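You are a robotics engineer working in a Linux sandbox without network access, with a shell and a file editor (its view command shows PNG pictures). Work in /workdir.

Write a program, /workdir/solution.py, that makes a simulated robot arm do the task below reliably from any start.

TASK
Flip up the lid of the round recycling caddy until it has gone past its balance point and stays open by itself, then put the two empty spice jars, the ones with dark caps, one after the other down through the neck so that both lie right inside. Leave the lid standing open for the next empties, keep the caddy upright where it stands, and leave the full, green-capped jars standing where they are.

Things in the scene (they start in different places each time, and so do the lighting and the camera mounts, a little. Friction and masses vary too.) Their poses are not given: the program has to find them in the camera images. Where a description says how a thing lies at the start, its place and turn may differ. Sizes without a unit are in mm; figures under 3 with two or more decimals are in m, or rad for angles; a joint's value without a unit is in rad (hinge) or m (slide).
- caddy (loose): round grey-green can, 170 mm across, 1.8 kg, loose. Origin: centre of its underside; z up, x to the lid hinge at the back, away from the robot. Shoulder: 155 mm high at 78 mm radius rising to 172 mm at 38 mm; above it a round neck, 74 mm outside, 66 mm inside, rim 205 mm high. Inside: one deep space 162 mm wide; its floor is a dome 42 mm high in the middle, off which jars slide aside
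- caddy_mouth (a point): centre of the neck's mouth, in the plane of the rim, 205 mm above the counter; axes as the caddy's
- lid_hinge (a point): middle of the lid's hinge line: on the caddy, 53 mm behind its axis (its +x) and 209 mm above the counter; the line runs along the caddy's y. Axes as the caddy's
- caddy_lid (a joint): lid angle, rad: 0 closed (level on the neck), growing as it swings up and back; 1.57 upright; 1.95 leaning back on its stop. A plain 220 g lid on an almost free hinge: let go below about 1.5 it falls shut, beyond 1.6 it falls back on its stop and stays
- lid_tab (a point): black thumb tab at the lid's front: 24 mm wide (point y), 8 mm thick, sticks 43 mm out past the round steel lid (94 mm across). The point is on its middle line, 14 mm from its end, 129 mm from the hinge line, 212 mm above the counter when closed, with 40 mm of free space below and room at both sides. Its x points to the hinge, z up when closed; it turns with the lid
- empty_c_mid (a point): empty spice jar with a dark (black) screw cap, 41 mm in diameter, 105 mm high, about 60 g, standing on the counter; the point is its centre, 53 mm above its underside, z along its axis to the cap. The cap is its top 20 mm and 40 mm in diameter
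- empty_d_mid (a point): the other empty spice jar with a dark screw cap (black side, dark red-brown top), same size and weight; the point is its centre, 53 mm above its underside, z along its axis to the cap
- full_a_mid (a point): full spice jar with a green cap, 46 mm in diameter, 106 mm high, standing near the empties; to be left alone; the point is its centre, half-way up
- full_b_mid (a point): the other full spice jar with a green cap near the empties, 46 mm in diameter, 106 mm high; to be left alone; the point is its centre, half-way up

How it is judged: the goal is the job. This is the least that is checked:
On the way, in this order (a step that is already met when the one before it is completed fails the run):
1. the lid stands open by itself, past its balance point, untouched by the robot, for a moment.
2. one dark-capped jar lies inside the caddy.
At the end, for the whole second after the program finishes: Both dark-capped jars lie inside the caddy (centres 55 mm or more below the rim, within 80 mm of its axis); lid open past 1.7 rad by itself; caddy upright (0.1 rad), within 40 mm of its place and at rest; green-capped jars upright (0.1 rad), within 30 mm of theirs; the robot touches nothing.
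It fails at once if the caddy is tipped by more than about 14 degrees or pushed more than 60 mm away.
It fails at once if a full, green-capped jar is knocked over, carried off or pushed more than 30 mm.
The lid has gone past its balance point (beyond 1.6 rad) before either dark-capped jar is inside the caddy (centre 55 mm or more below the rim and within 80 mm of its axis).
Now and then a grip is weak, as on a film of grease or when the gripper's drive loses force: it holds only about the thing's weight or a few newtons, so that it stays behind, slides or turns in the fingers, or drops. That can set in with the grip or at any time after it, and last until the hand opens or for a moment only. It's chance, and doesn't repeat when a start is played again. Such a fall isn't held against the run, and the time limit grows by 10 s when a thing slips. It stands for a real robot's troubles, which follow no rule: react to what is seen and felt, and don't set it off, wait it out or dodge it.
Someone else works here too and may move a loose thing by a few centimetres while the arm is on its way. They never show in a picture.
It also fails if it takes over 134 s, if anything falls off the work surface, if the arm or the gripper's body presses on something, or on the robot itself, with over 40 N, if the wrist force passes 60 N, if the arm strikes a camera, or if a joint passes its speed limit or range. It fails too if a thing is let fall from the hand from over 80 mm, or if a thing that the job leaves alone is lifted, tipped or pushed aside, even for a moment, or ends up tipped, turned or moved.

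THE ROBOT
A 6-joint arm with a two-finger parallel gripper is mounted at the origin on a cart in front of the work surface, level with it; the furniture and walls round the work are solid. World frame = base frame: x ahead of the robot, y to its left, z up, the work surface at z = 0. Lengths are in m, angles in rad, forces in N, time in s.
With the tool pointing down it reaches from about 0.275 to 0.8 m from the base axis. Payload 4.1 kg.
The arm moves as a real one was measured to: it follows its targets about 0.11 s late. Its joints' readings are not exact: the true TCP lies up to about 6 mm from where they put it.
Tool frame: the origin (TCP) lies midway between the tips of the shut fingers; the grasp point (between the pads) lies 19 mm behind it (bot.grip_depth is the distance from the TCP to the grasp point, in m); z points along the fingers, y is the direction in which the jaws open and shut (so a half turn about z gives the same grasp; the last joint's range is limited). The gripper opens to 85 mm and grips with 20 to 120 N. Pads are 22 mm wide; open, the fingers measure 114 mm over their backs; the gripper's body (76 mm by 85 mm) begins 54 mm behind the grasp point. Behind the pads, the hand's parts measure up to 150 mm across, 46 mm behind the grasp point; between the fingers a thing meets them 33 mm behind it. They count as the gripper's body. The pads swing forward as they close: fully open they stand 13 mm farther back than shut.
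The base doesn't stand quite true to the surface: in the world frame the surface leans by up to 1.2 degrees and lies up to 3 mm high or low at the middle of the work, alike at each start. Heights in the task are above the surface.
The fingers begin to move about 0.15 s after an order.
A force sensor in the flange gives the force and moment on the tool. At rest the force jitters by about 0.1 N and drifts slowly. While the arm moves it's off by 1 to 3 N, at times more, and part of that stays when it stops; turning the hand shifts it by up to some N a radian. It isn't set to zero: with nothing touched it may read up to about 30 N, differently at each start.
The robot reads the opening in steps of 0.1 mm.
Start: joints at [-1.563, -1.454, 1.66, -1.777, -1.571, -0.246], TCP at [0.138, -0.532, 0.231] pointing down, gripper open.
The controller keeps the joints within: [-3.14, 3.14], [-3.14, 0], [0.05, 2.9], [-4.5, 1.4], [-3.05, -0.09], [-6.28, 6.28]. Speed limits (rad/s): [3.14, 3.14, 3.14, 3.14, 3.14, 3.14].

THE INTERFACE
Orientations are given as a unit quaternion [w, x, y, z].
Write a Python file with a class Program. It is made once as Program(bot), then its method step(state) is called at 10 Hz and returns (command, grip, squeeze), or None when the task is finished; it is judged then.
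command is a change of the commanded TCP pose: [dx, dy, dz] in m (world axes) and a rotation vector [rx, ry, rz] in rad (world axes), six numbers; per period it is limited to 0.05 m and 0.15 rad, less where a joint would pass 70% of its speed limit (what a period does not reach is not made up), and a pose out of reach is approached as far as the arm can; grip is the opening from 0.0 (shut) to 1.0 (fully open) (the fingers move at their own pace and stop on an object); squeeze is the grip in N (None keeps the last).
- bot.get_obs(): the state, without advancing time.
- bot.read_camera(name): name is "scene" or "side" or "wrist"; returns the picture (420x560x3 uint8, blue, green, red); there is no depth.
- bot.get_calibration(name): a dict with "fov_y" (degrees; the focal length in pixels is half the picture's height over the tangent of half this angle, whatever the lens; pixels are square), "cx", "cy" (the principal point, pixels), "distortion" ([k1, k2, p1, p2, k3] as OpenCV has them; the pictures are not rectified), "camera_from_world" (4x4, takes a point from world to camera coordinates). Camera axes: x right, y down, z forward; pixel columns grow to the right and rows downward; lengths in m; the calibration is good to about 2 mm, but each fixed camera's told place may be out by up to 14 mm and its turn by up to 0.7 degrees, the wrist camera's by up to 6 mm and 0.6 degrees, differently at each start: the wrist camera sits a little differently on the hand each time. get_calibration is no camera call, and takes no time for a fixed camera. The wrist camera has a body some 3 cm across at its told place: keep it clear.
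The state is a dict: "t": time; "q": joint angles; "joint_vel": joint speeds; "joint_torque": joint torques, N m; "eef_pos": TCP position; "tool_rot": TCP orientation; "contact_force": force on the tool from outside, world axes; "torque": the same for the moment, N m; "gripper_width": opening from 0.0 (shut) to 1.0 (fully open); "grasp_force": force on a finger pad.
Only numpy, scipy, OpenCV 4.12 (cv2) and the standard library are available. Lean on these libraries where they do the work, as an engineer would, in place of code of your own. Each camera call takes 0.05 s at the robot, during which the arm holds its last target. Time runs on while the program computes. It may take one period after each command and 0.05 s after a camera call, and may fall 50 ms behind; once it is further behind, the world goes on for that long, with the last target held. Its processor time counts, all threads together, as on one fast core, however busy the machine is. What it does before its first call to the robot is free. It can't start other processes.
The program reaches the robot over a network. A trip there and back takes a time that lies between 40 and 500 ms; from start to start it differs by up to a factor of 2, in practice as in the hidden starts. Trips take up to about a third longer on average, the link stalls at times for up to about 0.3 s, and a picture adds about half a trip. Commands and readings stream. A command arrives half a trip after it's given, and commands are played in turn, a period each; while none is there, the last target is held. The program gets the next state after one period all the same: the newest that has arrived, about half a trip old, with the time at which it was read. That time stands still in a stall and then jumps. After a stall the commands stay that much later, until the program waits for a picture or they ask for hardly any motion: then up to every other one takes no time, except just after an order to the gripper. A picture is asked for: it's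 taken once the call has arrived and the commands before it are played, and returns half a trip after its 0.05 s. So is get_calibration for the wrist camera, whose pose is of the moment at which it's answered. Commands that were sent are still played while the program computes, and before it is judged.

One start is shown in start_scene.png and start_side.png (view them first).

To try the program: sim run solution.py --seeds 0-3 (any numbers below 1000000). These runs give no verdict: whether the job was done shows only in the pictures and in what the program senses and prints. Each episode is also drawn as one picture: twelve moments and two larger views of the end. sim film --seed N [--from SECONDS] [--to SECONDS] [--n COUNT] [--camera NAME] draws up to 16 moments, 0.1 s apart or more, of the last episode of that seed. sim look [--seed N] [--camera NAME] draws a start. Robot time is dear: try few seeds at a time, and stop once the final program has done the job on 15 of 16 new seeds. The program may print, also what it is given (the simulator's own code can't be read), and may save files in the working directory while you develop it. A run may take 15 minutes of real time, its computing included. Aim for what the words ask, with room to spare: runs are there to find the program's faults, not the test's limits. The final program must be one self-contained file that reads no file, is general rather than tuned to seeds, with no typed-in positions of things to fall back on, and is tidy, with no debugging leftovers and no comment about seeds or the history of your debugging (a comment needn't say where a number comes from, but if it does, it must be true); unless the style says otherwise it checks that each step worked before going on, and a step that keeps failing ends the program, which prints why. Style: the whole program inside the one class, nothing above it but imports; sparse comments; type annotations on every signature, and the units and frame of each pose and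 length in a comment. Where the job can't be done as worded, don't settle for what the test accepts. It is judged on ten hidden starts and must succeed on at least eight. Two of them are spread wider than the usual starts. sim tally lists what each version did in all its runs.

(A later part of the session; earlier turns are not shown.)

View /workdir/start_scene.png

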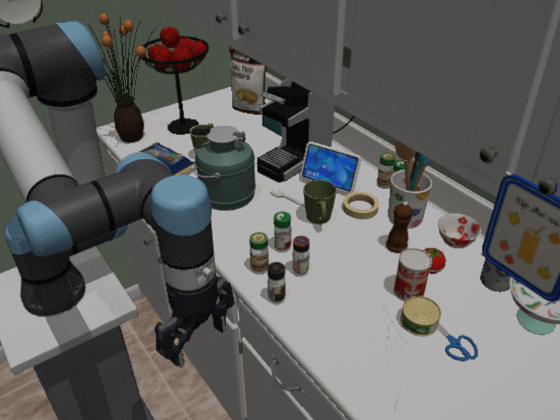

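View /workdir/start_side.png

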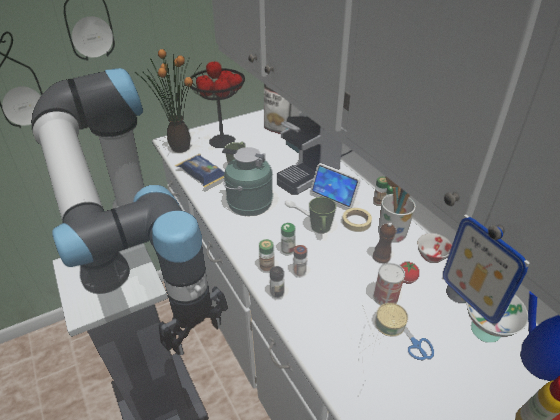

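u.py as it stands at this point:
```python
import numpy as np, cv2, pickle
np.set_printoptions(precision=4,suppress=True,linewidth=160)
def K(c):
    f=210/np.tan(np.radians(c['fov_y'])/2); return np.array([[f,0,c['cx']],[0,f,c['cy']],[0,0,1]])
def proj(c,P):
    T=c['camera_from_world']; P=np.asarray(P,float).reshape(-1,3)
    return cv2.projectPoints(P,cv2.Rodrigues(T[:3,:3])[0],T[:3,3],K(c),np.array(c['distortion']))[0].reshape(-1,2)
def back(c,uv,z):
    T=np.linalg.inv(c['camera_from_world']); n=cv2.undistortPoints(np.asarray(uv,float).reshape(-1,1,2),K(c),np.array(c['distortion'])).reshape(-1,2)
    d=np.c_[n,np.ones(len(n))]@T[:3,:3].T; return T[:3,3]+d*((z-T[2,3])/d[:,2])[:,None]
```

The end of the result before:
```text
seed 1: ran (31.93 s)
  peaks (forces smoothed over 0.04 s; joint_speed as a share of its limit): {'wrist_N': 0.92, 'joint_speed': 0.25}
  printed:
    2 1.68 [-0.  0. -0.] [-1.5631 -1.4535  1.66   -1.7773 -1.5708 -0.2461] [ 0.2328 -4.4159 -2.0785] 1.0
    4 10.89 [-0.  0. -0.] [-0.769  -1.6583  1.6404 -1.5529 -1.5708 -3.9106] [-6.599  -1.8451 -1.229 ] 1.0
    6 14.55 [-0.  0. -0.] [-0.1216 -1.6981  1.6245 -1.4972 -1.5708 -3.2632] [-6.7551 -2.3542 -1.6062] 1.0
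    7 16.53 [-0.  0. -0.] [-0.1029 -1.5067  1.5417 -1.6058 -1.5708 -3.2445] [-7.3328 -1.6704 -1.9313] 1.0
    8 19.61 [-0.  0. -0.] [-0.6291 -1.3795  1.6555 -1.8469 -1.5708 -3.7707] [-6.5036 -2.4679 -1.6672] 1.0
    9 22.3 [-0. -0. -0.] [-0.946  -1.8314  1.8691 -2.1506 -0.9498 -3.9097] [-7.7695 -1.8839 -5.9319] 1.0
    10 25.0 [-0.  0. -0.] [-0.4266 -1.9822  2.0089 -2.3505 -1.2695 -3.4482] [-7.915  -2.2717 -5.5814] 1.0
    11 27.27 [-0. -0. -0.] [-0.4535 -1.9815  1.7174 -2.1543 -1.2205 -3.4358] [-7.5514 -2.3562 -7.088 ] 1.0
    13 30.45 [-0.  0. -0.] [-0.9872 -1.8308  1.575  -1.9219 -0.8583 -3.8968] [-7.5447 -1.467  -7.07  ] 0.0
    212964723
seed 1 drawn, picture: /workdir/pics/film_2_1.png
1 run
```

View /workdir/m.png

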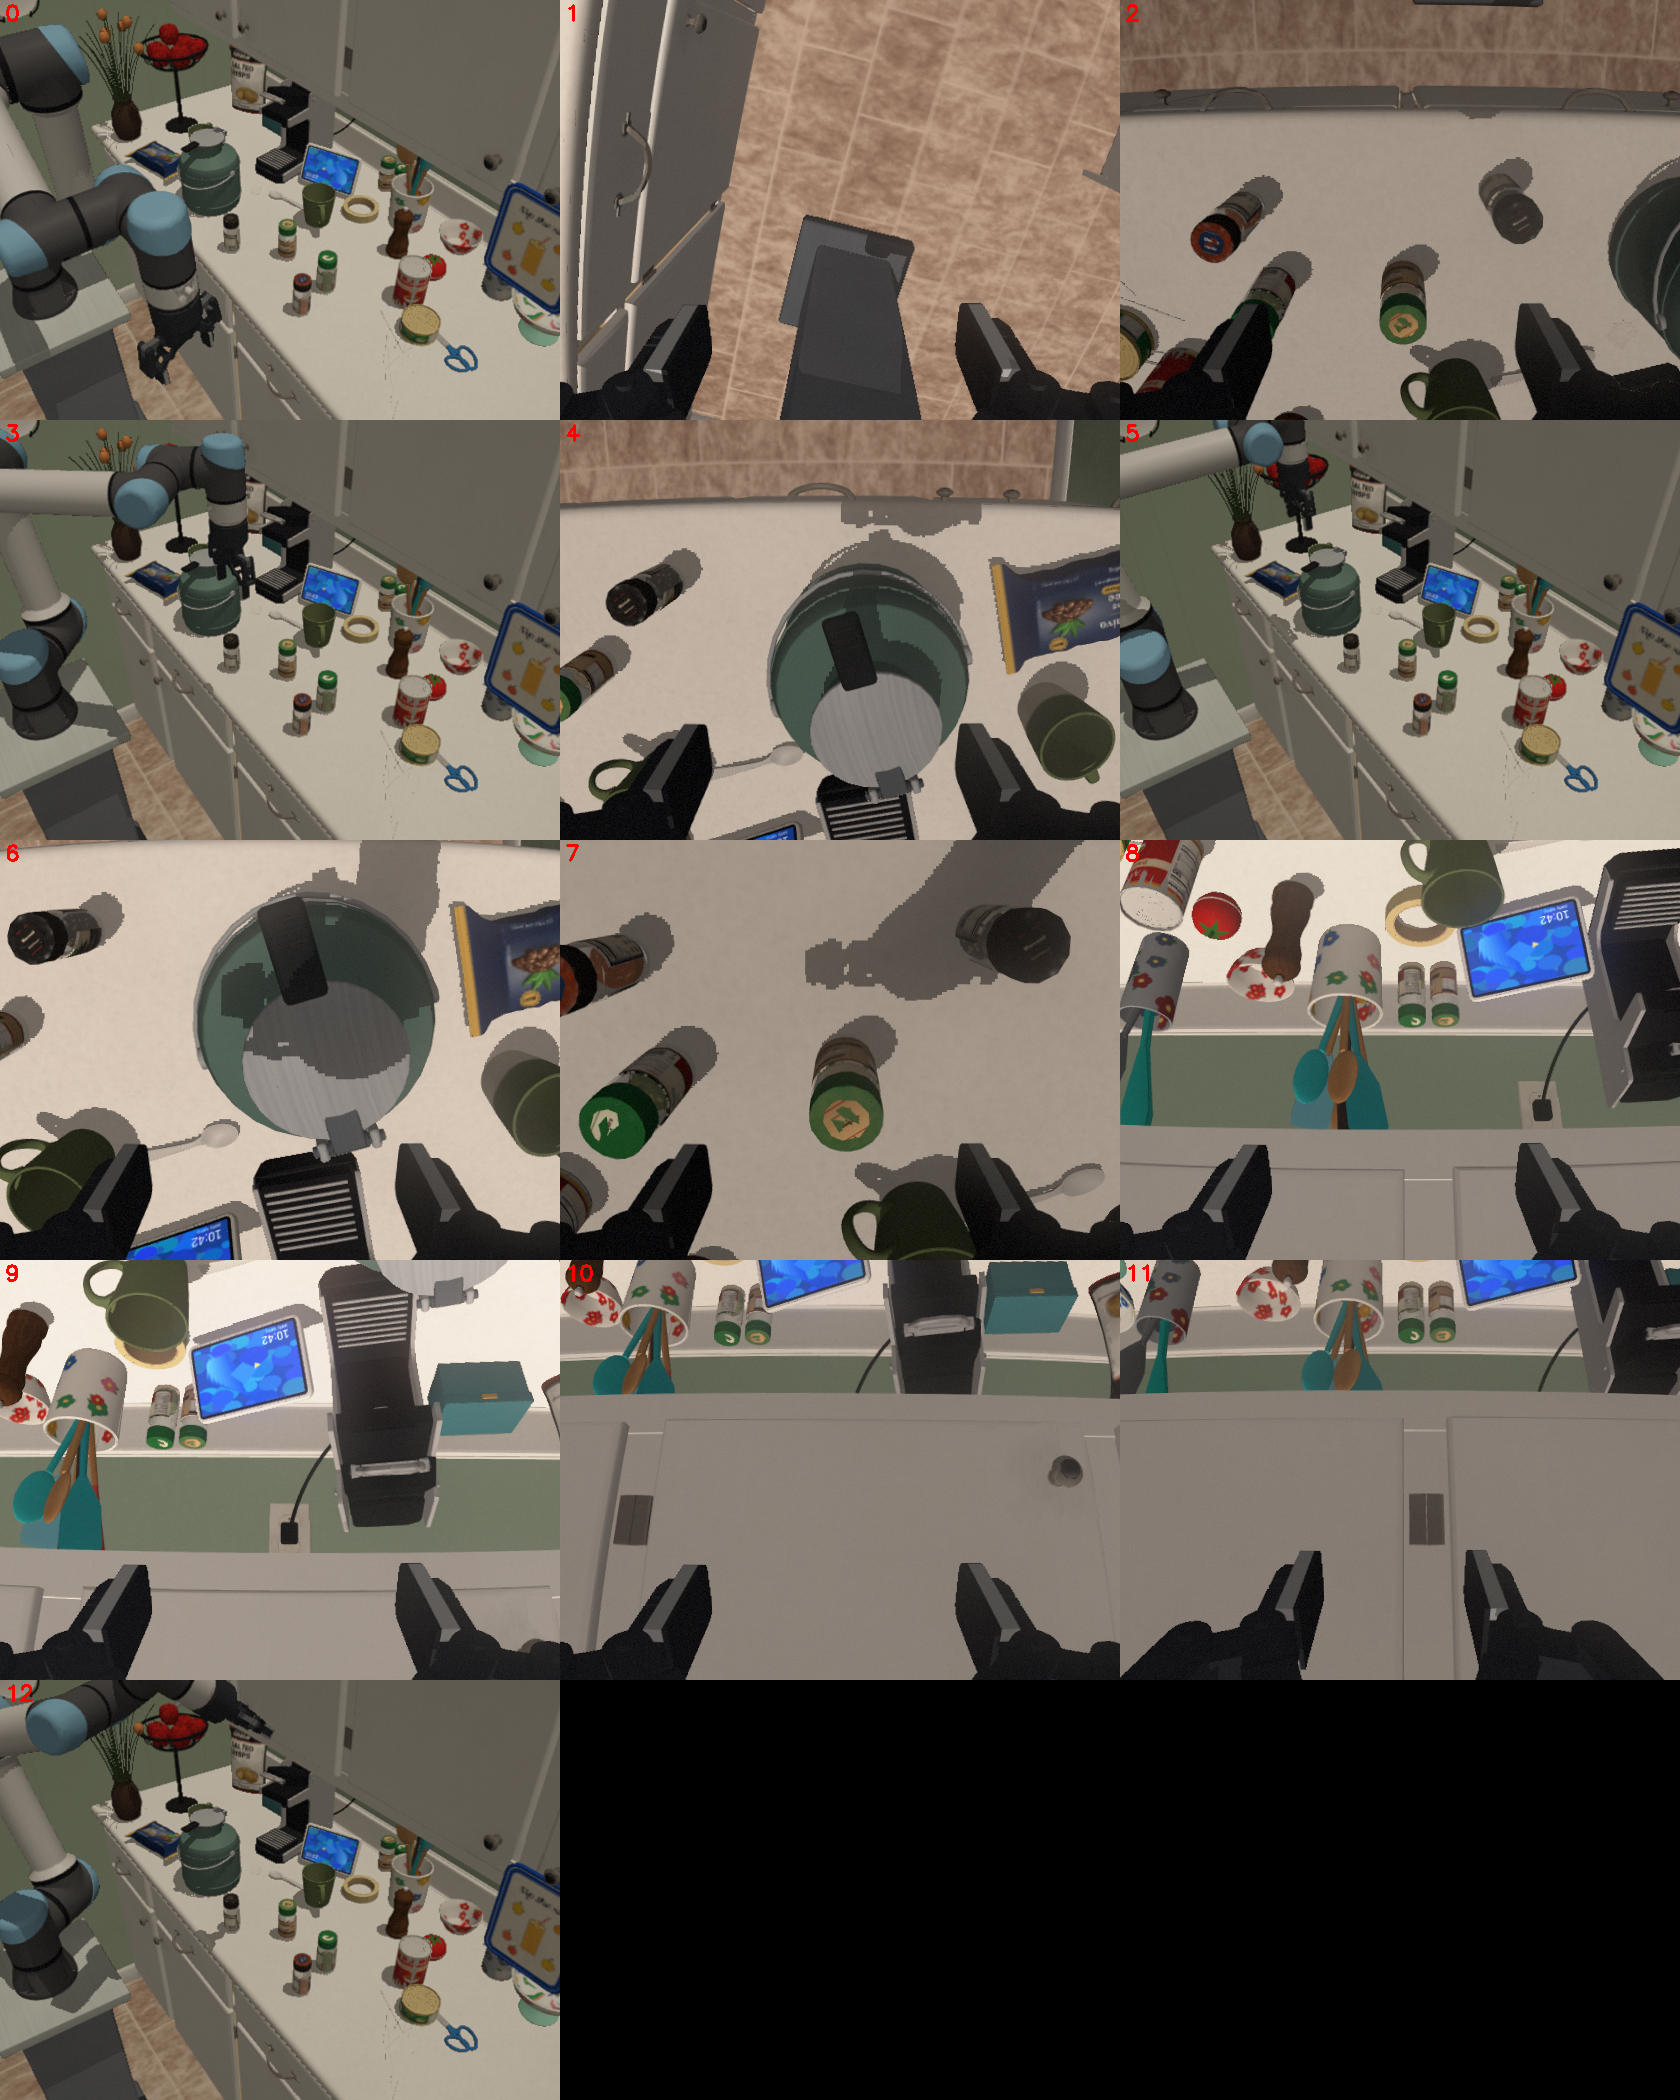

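```bash
cd /workdir; python -c "
from u import *
import glob
from scipy.spatial.transform import Rotation as Rot
L=pickle.load(open(glob.glob('d/p1_*')[0],'rb'))
def ray(c,uv):
    T=np.linalg.inv(c['camera_from_world']); p=back(c,uv,-1)[0]; d=p-T[:3,3]; return T[:3,3],d/np.linalg.norm(d)
A=[];b=[]
for i,uv in ((8,(280,290)),(9,(280,293)),(10,(280,139)),(11,(280,134))):
    o,d=ray(L[i][2],uv); n=np.array([d[2],-d[0]]); A.append(n); b.append(n@o[[0,2]])
print('cab edge',np.linalg.lstsq(np.array(A),np.array(b))[0])
A=0;b=0
for i,uv in ((10,(508,211)),(0,(246,21))):
    o,d=ray(L[i][2],uv); M=np.eye(3)-np.outer(d,d); A=A+M;b=b+M@o
print('knob',np.linalg.solve(A,b))
for n,im,c,o in L:
  if n=='wrist':
    T=np.eye(4);T[:3,:3]=Rot.from_quat(o['tool_rot'],scalar_first=True).as_matrix();T[:3,3]=o['eef_pos']
    X=np.linalg.inv(c['camera_from_world']@T); print(X[:3,3],Rot.from_matrix(X[:3,:3]).as_euler('ZXY',degrees=True))
print(c,L[1][2])
print(back(L[2][2],[[20,110],[280,112],[540,117]],0))
a=cv2.resize(L[7][1][280:420,50:510],None,fx=3.6,fy=3.6,interpolation=cv2.INTER_CUBIC)
a=(255*(a/255.)**.5).astype(np.uint8)
b=cv2.resize(L[4][1][130:400,50:510],None,fx=3.6,fy=3.6,interpolation=cv2.INTER_CUBIC)
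cv2.imwrite('m.png',np.vstack([a,b]))
"
```

View /workdir/m.png

```text
cab edge [0.771  0.3498]
knob [0.742  0.2202 0.4516]
[ 0.0821 -0.001  -0.1433] [ 90.073  -18.6883   0.0072]
[ 0.0821 -0.001  -0.1433] [ 90.0728 -18.688    0.0073]
[ 0.0821 -0.001  -0.1433] [ 90.0721 -18.6881   0.0074]
[ 0.0821 -0.001  -0.1433] [ 90.0728 -18.6887   0.0073]
[ 0.0821 -0.001  -0.1433] [ 90.0726 -18.6894   0.0069]
[ 0.0821 -0.001  -0.1433] [ 90.0722 -18.6883   0.0074]
[ 0.0821 -0.001  -0.1433] [ 90.0722 -18.689    0.0074]
[ 0.0821 -0.001  -0.1433] [ 90.0717 -18.6886   0.0074]
[ 0.0821 -0.001  -0.1433] [ 90.0721 -18.6885   0.0074]
{'fov_y': 42.55834577776346, 'cx': 272.4015909526813, 'cy': 202.36686560681784, 'distortion': array([-0.0591,  0.    ,  0.    ,  0.    ,  0.    ]), 'camera_from_world': array([[ 0.8244, -0.5656, -0.0236, -0.5497],
       [-0.3573, -0.4876, -0.7966,  0.2352],
       [ 0.439 ,  0.6651, -0.6041,  1.2861],
       [ 0.    ,  0.    ,  0.    ,  1.    ]])} {'fov_y': 51.21856823322912, 'cx': 280.42897907946224, 'cy': 211.95082666849694, 'distortion': array([-0.1223,  0.    ,  0.    ,  0.    ,  0.    ]), 'camera_from_world': array([[-0.9683, -0.2499,  0.0001,  0.0017],
       [-0.2367,  0.9172,  0.3204,  0.4787],
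       [-0.0802,  0.3102, -0.9473,  0.5574],
       [ 0.    ,  0.    ,  0.    ,  1.    ]])}
[[ 0.3768 -0.5052  0.    ]
 [ 0.3846 -0.2214  0.    ]
 [ 0.3851  0.0634  0.    ]]
```

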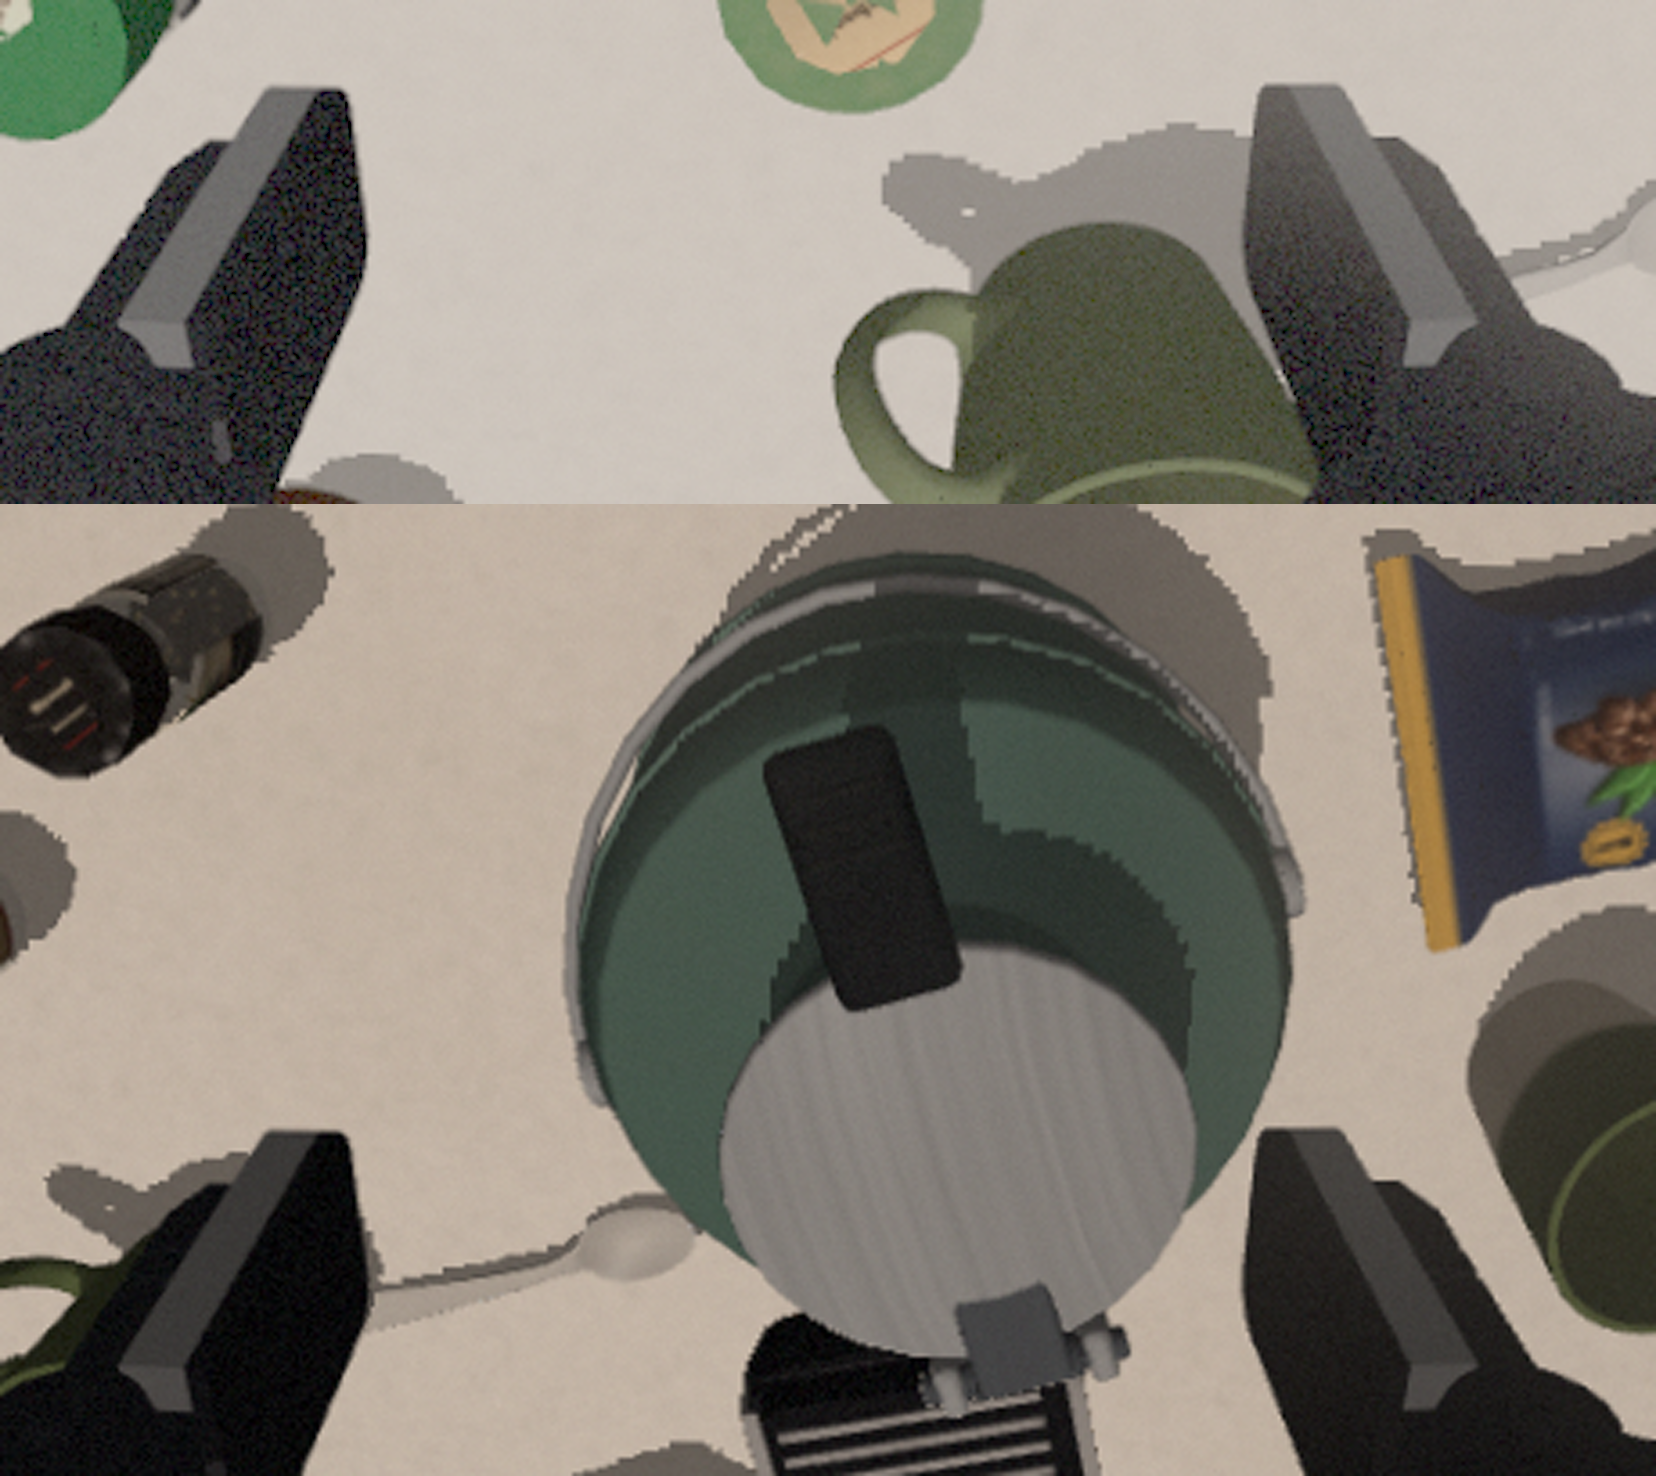

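```bash
cd /workdir; cat base.py > probe2.py; cat >> probe2.py <<'E'
    def run(s):
        yield from s.shot(('scene',))
        yield from s.move([.34,-.36,.38],R(np.radians(-100)),w=1.5)
        yield from s.move([.50,-.22,.38],R(0),w=1.5)
        yield from s.shot()
        yield from s.move([.58,-.22,.26],R(0))
        yield from s.shot()
        yield from s.move([.52,.05,.38],R(0))
        yield from s.shot()
        yield from s.move([.60,.08,.30],R(0))
        yield from s.shot()
        yield from s.move([.54,.08,.27],R(0))
        yield from s.shot()
        yield from s.move([.52,.08,.30],R(-1.57),w=1.5)
        yield from s.shot()
        yield from s.move([.50,.08,.27],R(-3.1),w=1.5)
        yield from s.shot()
        yield from s.move([.46,-.22,.26],R(-3.1))
        yield from s.shot()
NAME='p2'
E
sim run probe2.py --seeds 2-5 | grep -v '^    [0-9] '; ls d; python - <<'E'
import pickle,glob,cv2,numpy as np
rows=[]
for f in sorted(glob.glob('/workdir/d/p2_*')):
    L=pickle.load(open(f,'rb')); rows.append(np.hstack([L[i][1] for i in (1,3,5,8)]))
cv2.imwrite('/workdir/m.png',np.vstack(rows))
E
```

View /workdir/m.png

```text
seed 2: ran (27.94 s)
  peaks (forces smoothed over 0.04 s; joint_speed as a share of its limit): {'wrist_N': 1.02, 'joint_speed': 0.41}
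  printed:
    213064258
seed 3: ran (25.3 s)
  peaks (forces smoothed over 0.04 s; joint_speed as a share of its limit): {'wrist_N': 0.98, 'joint_speed': 0.41}; upsets: ['empty_c was moved 25 mm at 7.9 s']
  printed:
    213064223
seed 4: ran (25.35 s)
  peaks (forces smoothed over 0.04 s; joint_speed as a share of its limit): {'wrist_N': 0.97, 'joint_speed': 0.41}
  printed:
    213064284
seed 5: ran (28.87 s)
  peaks (forces smoothed over 0.04 s; joint_speed as a share of its limit): {'wrist_N': 0.95, 'joint_speed': 0.41}
  printed:
    213064288
seed 2 drawn, picture: /workdir/pics/film_6_2.png
seed 3 drawn, picture: /workdir/pics/film_6_3.png
seed 4 drawn, picture: /workdir/pics/film_6_4.png
seed 5 drawn, picture: /workdir/pics/film_6_5.png
4 run
p0.pkl
p1_212964723.pkl
p2_213064223.pkl
p2_213064258.pkl
p2_213064284.pkl
p2_213064288.pkl
```

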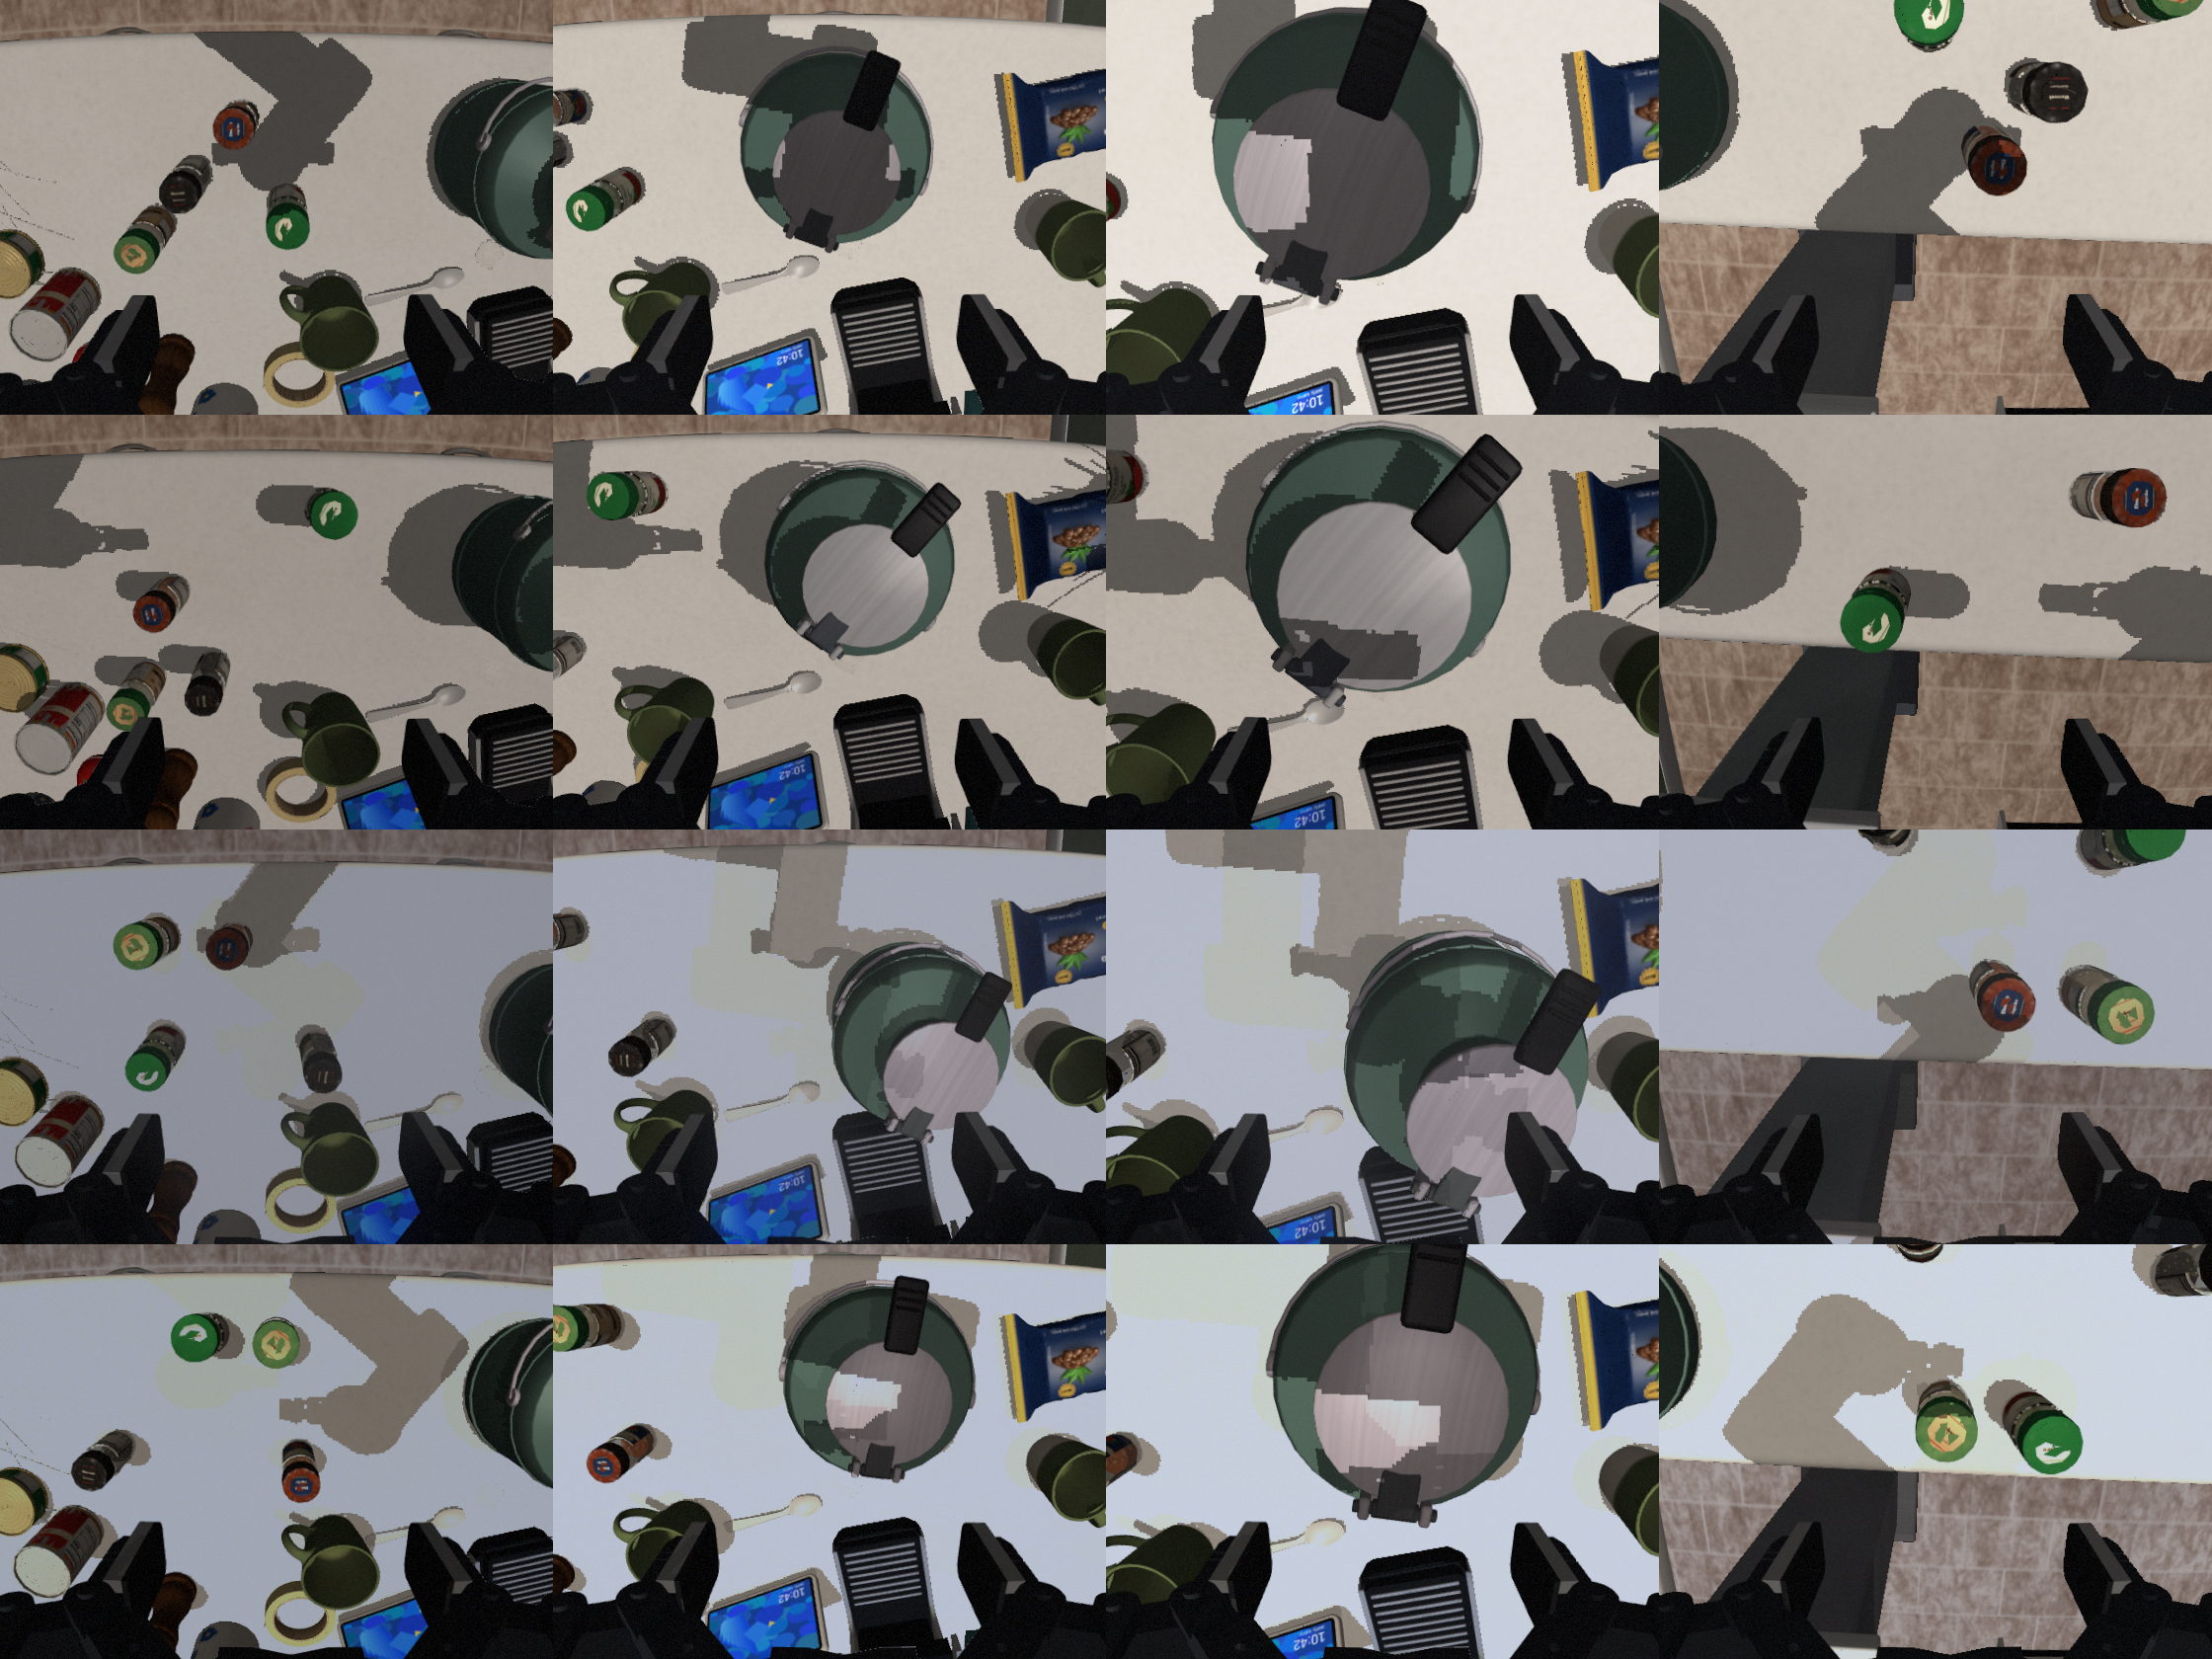

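```bash
cd /workdir; cat > vis.py <<'E'
import numpy as np, cv2
from scipy.optimize import least_squares
from scipy.spatial.transform import Rotation as Rot
from types import SimpleNamespace as NS
from typing import Callable
class V:
    def setup(self, cal, st):
        f = 210 / np.tan(np.radians(cal["fov_y"]) / 2)
        lens = np.array([[f, 0, cal["cx"]], [0, f, cal["cy"]], [0, 0, 1]])
        self.K = lens + [[0, 0, 30], [0, 0, 20], [0, 0, 0]]
        self.maps = cv2.initUndistortRectifyMap(lens, np.array(cal["distortion"]), None, self.K, (620, 460), cv2.CV_32FC1)
        self.frame = cv2.erode(cv2.remap(np.ones((420, 560), np.uint8), *self.maps, cv2.INTER_NEAREST), np.ones((5, 5)))
        self.cam_from_tool = np.array(cal["camera_from_world"]) @ self._pose(st)
    def _pose(self, st):
        T = np.eye(4); T[:3, :3] = Rot.from_quat(st["tool_rot"], scalar_first=True).as_matrix(); T[:3, 3] = st["eef_pos"]; return T
    def _project(self, T, pts):
        p = (pts @ T[:3, :3].T + T[:3, 3]) @ self.K.T
        return p[:, :2] / p[:, 2:]
    def view(self, raw, st):
        img = cv2.GaussianBlur(cv2.remap(raw, *self.maps, cv2.INTER_LINEAR, borderMode=cv2.BORDER_REPLICATE).astype(np.float32), (0, 0), 0.8)
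        px = img[::6, ::6].reshape(-1, 3); lum = px.sum(1)
        white = np.median(px[lum >= np.percentile(lum, 65)], axis=0)
        img = np.log(img / white + 0.06)
        b, g, r = cv2.split(img)
        light, green, blue = (b + g + r) / 3, g - r, b - g
        valid = self.frame.copy()
        w=st['gripper_width']*.085
        (u0,v0),(u1,v1)=self._project(self.cam_from_tool,np.array([[.014,-w/2+.002,0],[.014,w/2-.002,0]])).astype(int)
        valid[v0:,:u0]=0;valid[v0:,u1:]=0; valid[425:]=0
        T=self.cam_from_tool @ np.linalg.inv(self._pose(st))
        return NS(light=light, green=cv2.GaussianBlur(green,(0,0),1), blue=cv2.GaussianBlur(blue,(0,0),1), valid=valid, T=T, eye=np.linalg.inv(T)[:3,3], tool=self._pose(st))
    def _sample(self, img, uv):
        uv = uv.astype(np.float32).reshape(len(uv), -1, 2)
        return cv2.remap(img, uv, None, cv2.INTER_LINEAR)
    def _fit(self, layers, outline, x0, sigma, reaches, step=0.04):
        """layers: list of (image, valid); outline(x) -> per layer (uv, uv_out)"""
        x = np.array(x0, float)
        for reach in reaches:
            s = np.arange(-reach - 1, reach + 1.01, 0.5)
            found = []
            for (img, valid), (uv, out) in zip(layers, outline(x)):
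                tang = out - uv
                n = np.c_[tang[:,1], -tang[:,0]]; n /= np.linalg.norm(n, axis=1, keepdims=True)+1e-12
                line = uv[:, None] + n[:, None] * s[:, None]
                prof = self._sample(img, line)
                slope = (prof[:, 2:] - prof[:, :-2])
                k = 1+np.argmax((slope * (1 - 0.5 * (s[1:-1] / (reach+1)) ** 2))[:,1:-1], axis=1)
                a, b, c = (slope[np.arange(len(k)), k + j] for j in (-1, 0, 1))
                off = s[k + 1] + 0.5*np.clip(0.5 * (a - c) / np.minimum(a - 2 * b + c, -1e-6), -1, 1)
                seen = self._sample(valid, line).min(1) > 0
                found.append((uv + n * off[:, None], n, seen, seen & (b > step)))
            def gaps(x):
                return np.concatenate([((uv - e) * n).sum(1)[ok] for (uv, _), (e, n, _, ok) in zip(outline(x), found)])
            scale = max(reach / 4, 0.6)
            def res(x):
                g=gaps(x)/scale
                return np.r_[np.sign(g)*np.sqrt(np.log1p(g*g)), (x - x0) / sigma]
            x = least_squares(res, x, x_scale=sigma, method='lm', max_nfev=12*(len(x)+1), xtol=1e-4,ftol=1e-3).x
        self.dbg=found; self.g=gaps(x)
        return x, (np.abs(gaps(x)) < 1.5).sum() / max(sum(f[2].sum() for f in found), 1)
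    def _segments(self, corners, n):
        c=np.array(corners,float); t=np.linspace(.15,.85,n)[:,None,None]
        p=(c[:-1]+t*(c[1:]-c[:-1])).reshape(-1,3)
        return p, p+1e-3*np.tile(c[1:]-c[:-1],(n,1))
    def calib(self, views, th=.0075, tip=-.013):
        light=np.exp(np.max([v.light for v in views],axis=0))
        c=np.array([[.011,.0425+th,tip-.012],[.011,.0425+th,tip],[.011,.0425,tip],[-.011,.0425,tip],[-.011,.0425,tip-.03]])
        (a,b),(c_,d)=self._segments(c[::-1],12),self._segments(c*[1,-1,1],12)
        pts,nxt=np.vstack([a,c_]),np.vstack([b,d])
        def mount(x):
            D=np.eye(4); D[:3,:3]=Rot.from_rotvec(x[3:]).as_matrix(); D[:3,3]=x[:3]; return D@self.cam_from_tool
        def outline(x):
            T=mount(x); return [(self._project(T,pts),self._project(T,nxt))]
        x,q=self._fit([(light,self.frame)],outline,np.zeros(6),np.r_[[.003]*3,[.005]*3],(24,14,6,3,3))
        self.dl=light; self.duv=outline(x)[0][0]
        return mount(x),x,q
E
cat > t1.py <<'E'
from vis import *; from u import *; import glob,time
out=[]
for f in sorted(glob.glob('d/p[12]_*')):
    L=[l for l in pickle.load(open(f,'rb')) if l[0]=='wrist' and l[3]['gripper_width']>.98]
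    v=V(); v.setup(L[0][2],L[0][3]); vs=[v.view(l[1],l[3]) for l in L[:3]]
    t=time.time();T,x,q=v.calib(vs); print(x*1000,q,time.time()-t, v.g.std())
    im=cv2.cvtColor(np.clip(v.dl**.5*230,0,255).astype(np.uint8),cv2.COLOR_GRAY2BGR)
    im=cv2.resize(im,None,fx=4,fy=4)
    for p in v.duv: cv2.circle(im,tuple((p*4+1.5).round().astype(int)),1,(0,0,255),-1)
    out.append(im[290*4:455*4,90*4:530*4][:520])
cv2.imwrite('m.png',np.vstack(out[:4]))
E
python t1.py
```

View /workdir/m.png

```text
[-3.5593  3.9889 -2.3024 -5.5157 -1.5611 -2.1294] 0.65625 0.009998321533203125 1.4690799481115044
[ 0.5399  2.0745 -4.2829 -4.2347  0.0771 -0.7365] 0.7395833333333334 0.009057760238647461 1.2258327469274466
[ 1.3507  5.7175  0.1753 -5.2005  1.109   7.1214] 0.7395833333333334 0.009227991104125977 1.1465381097016283
[ 0.5726 -0.4392  2.3985 -2.6035 -1.7181 -4.8807] 0.7604166666666666 0.0076673030853271484 1.0503955403690632
[ 1.9664 -2.7592 -0.4659 -2.4244  0.1645  4.5468] 0.75 0.008578300476074219 1.1296661399950727
```

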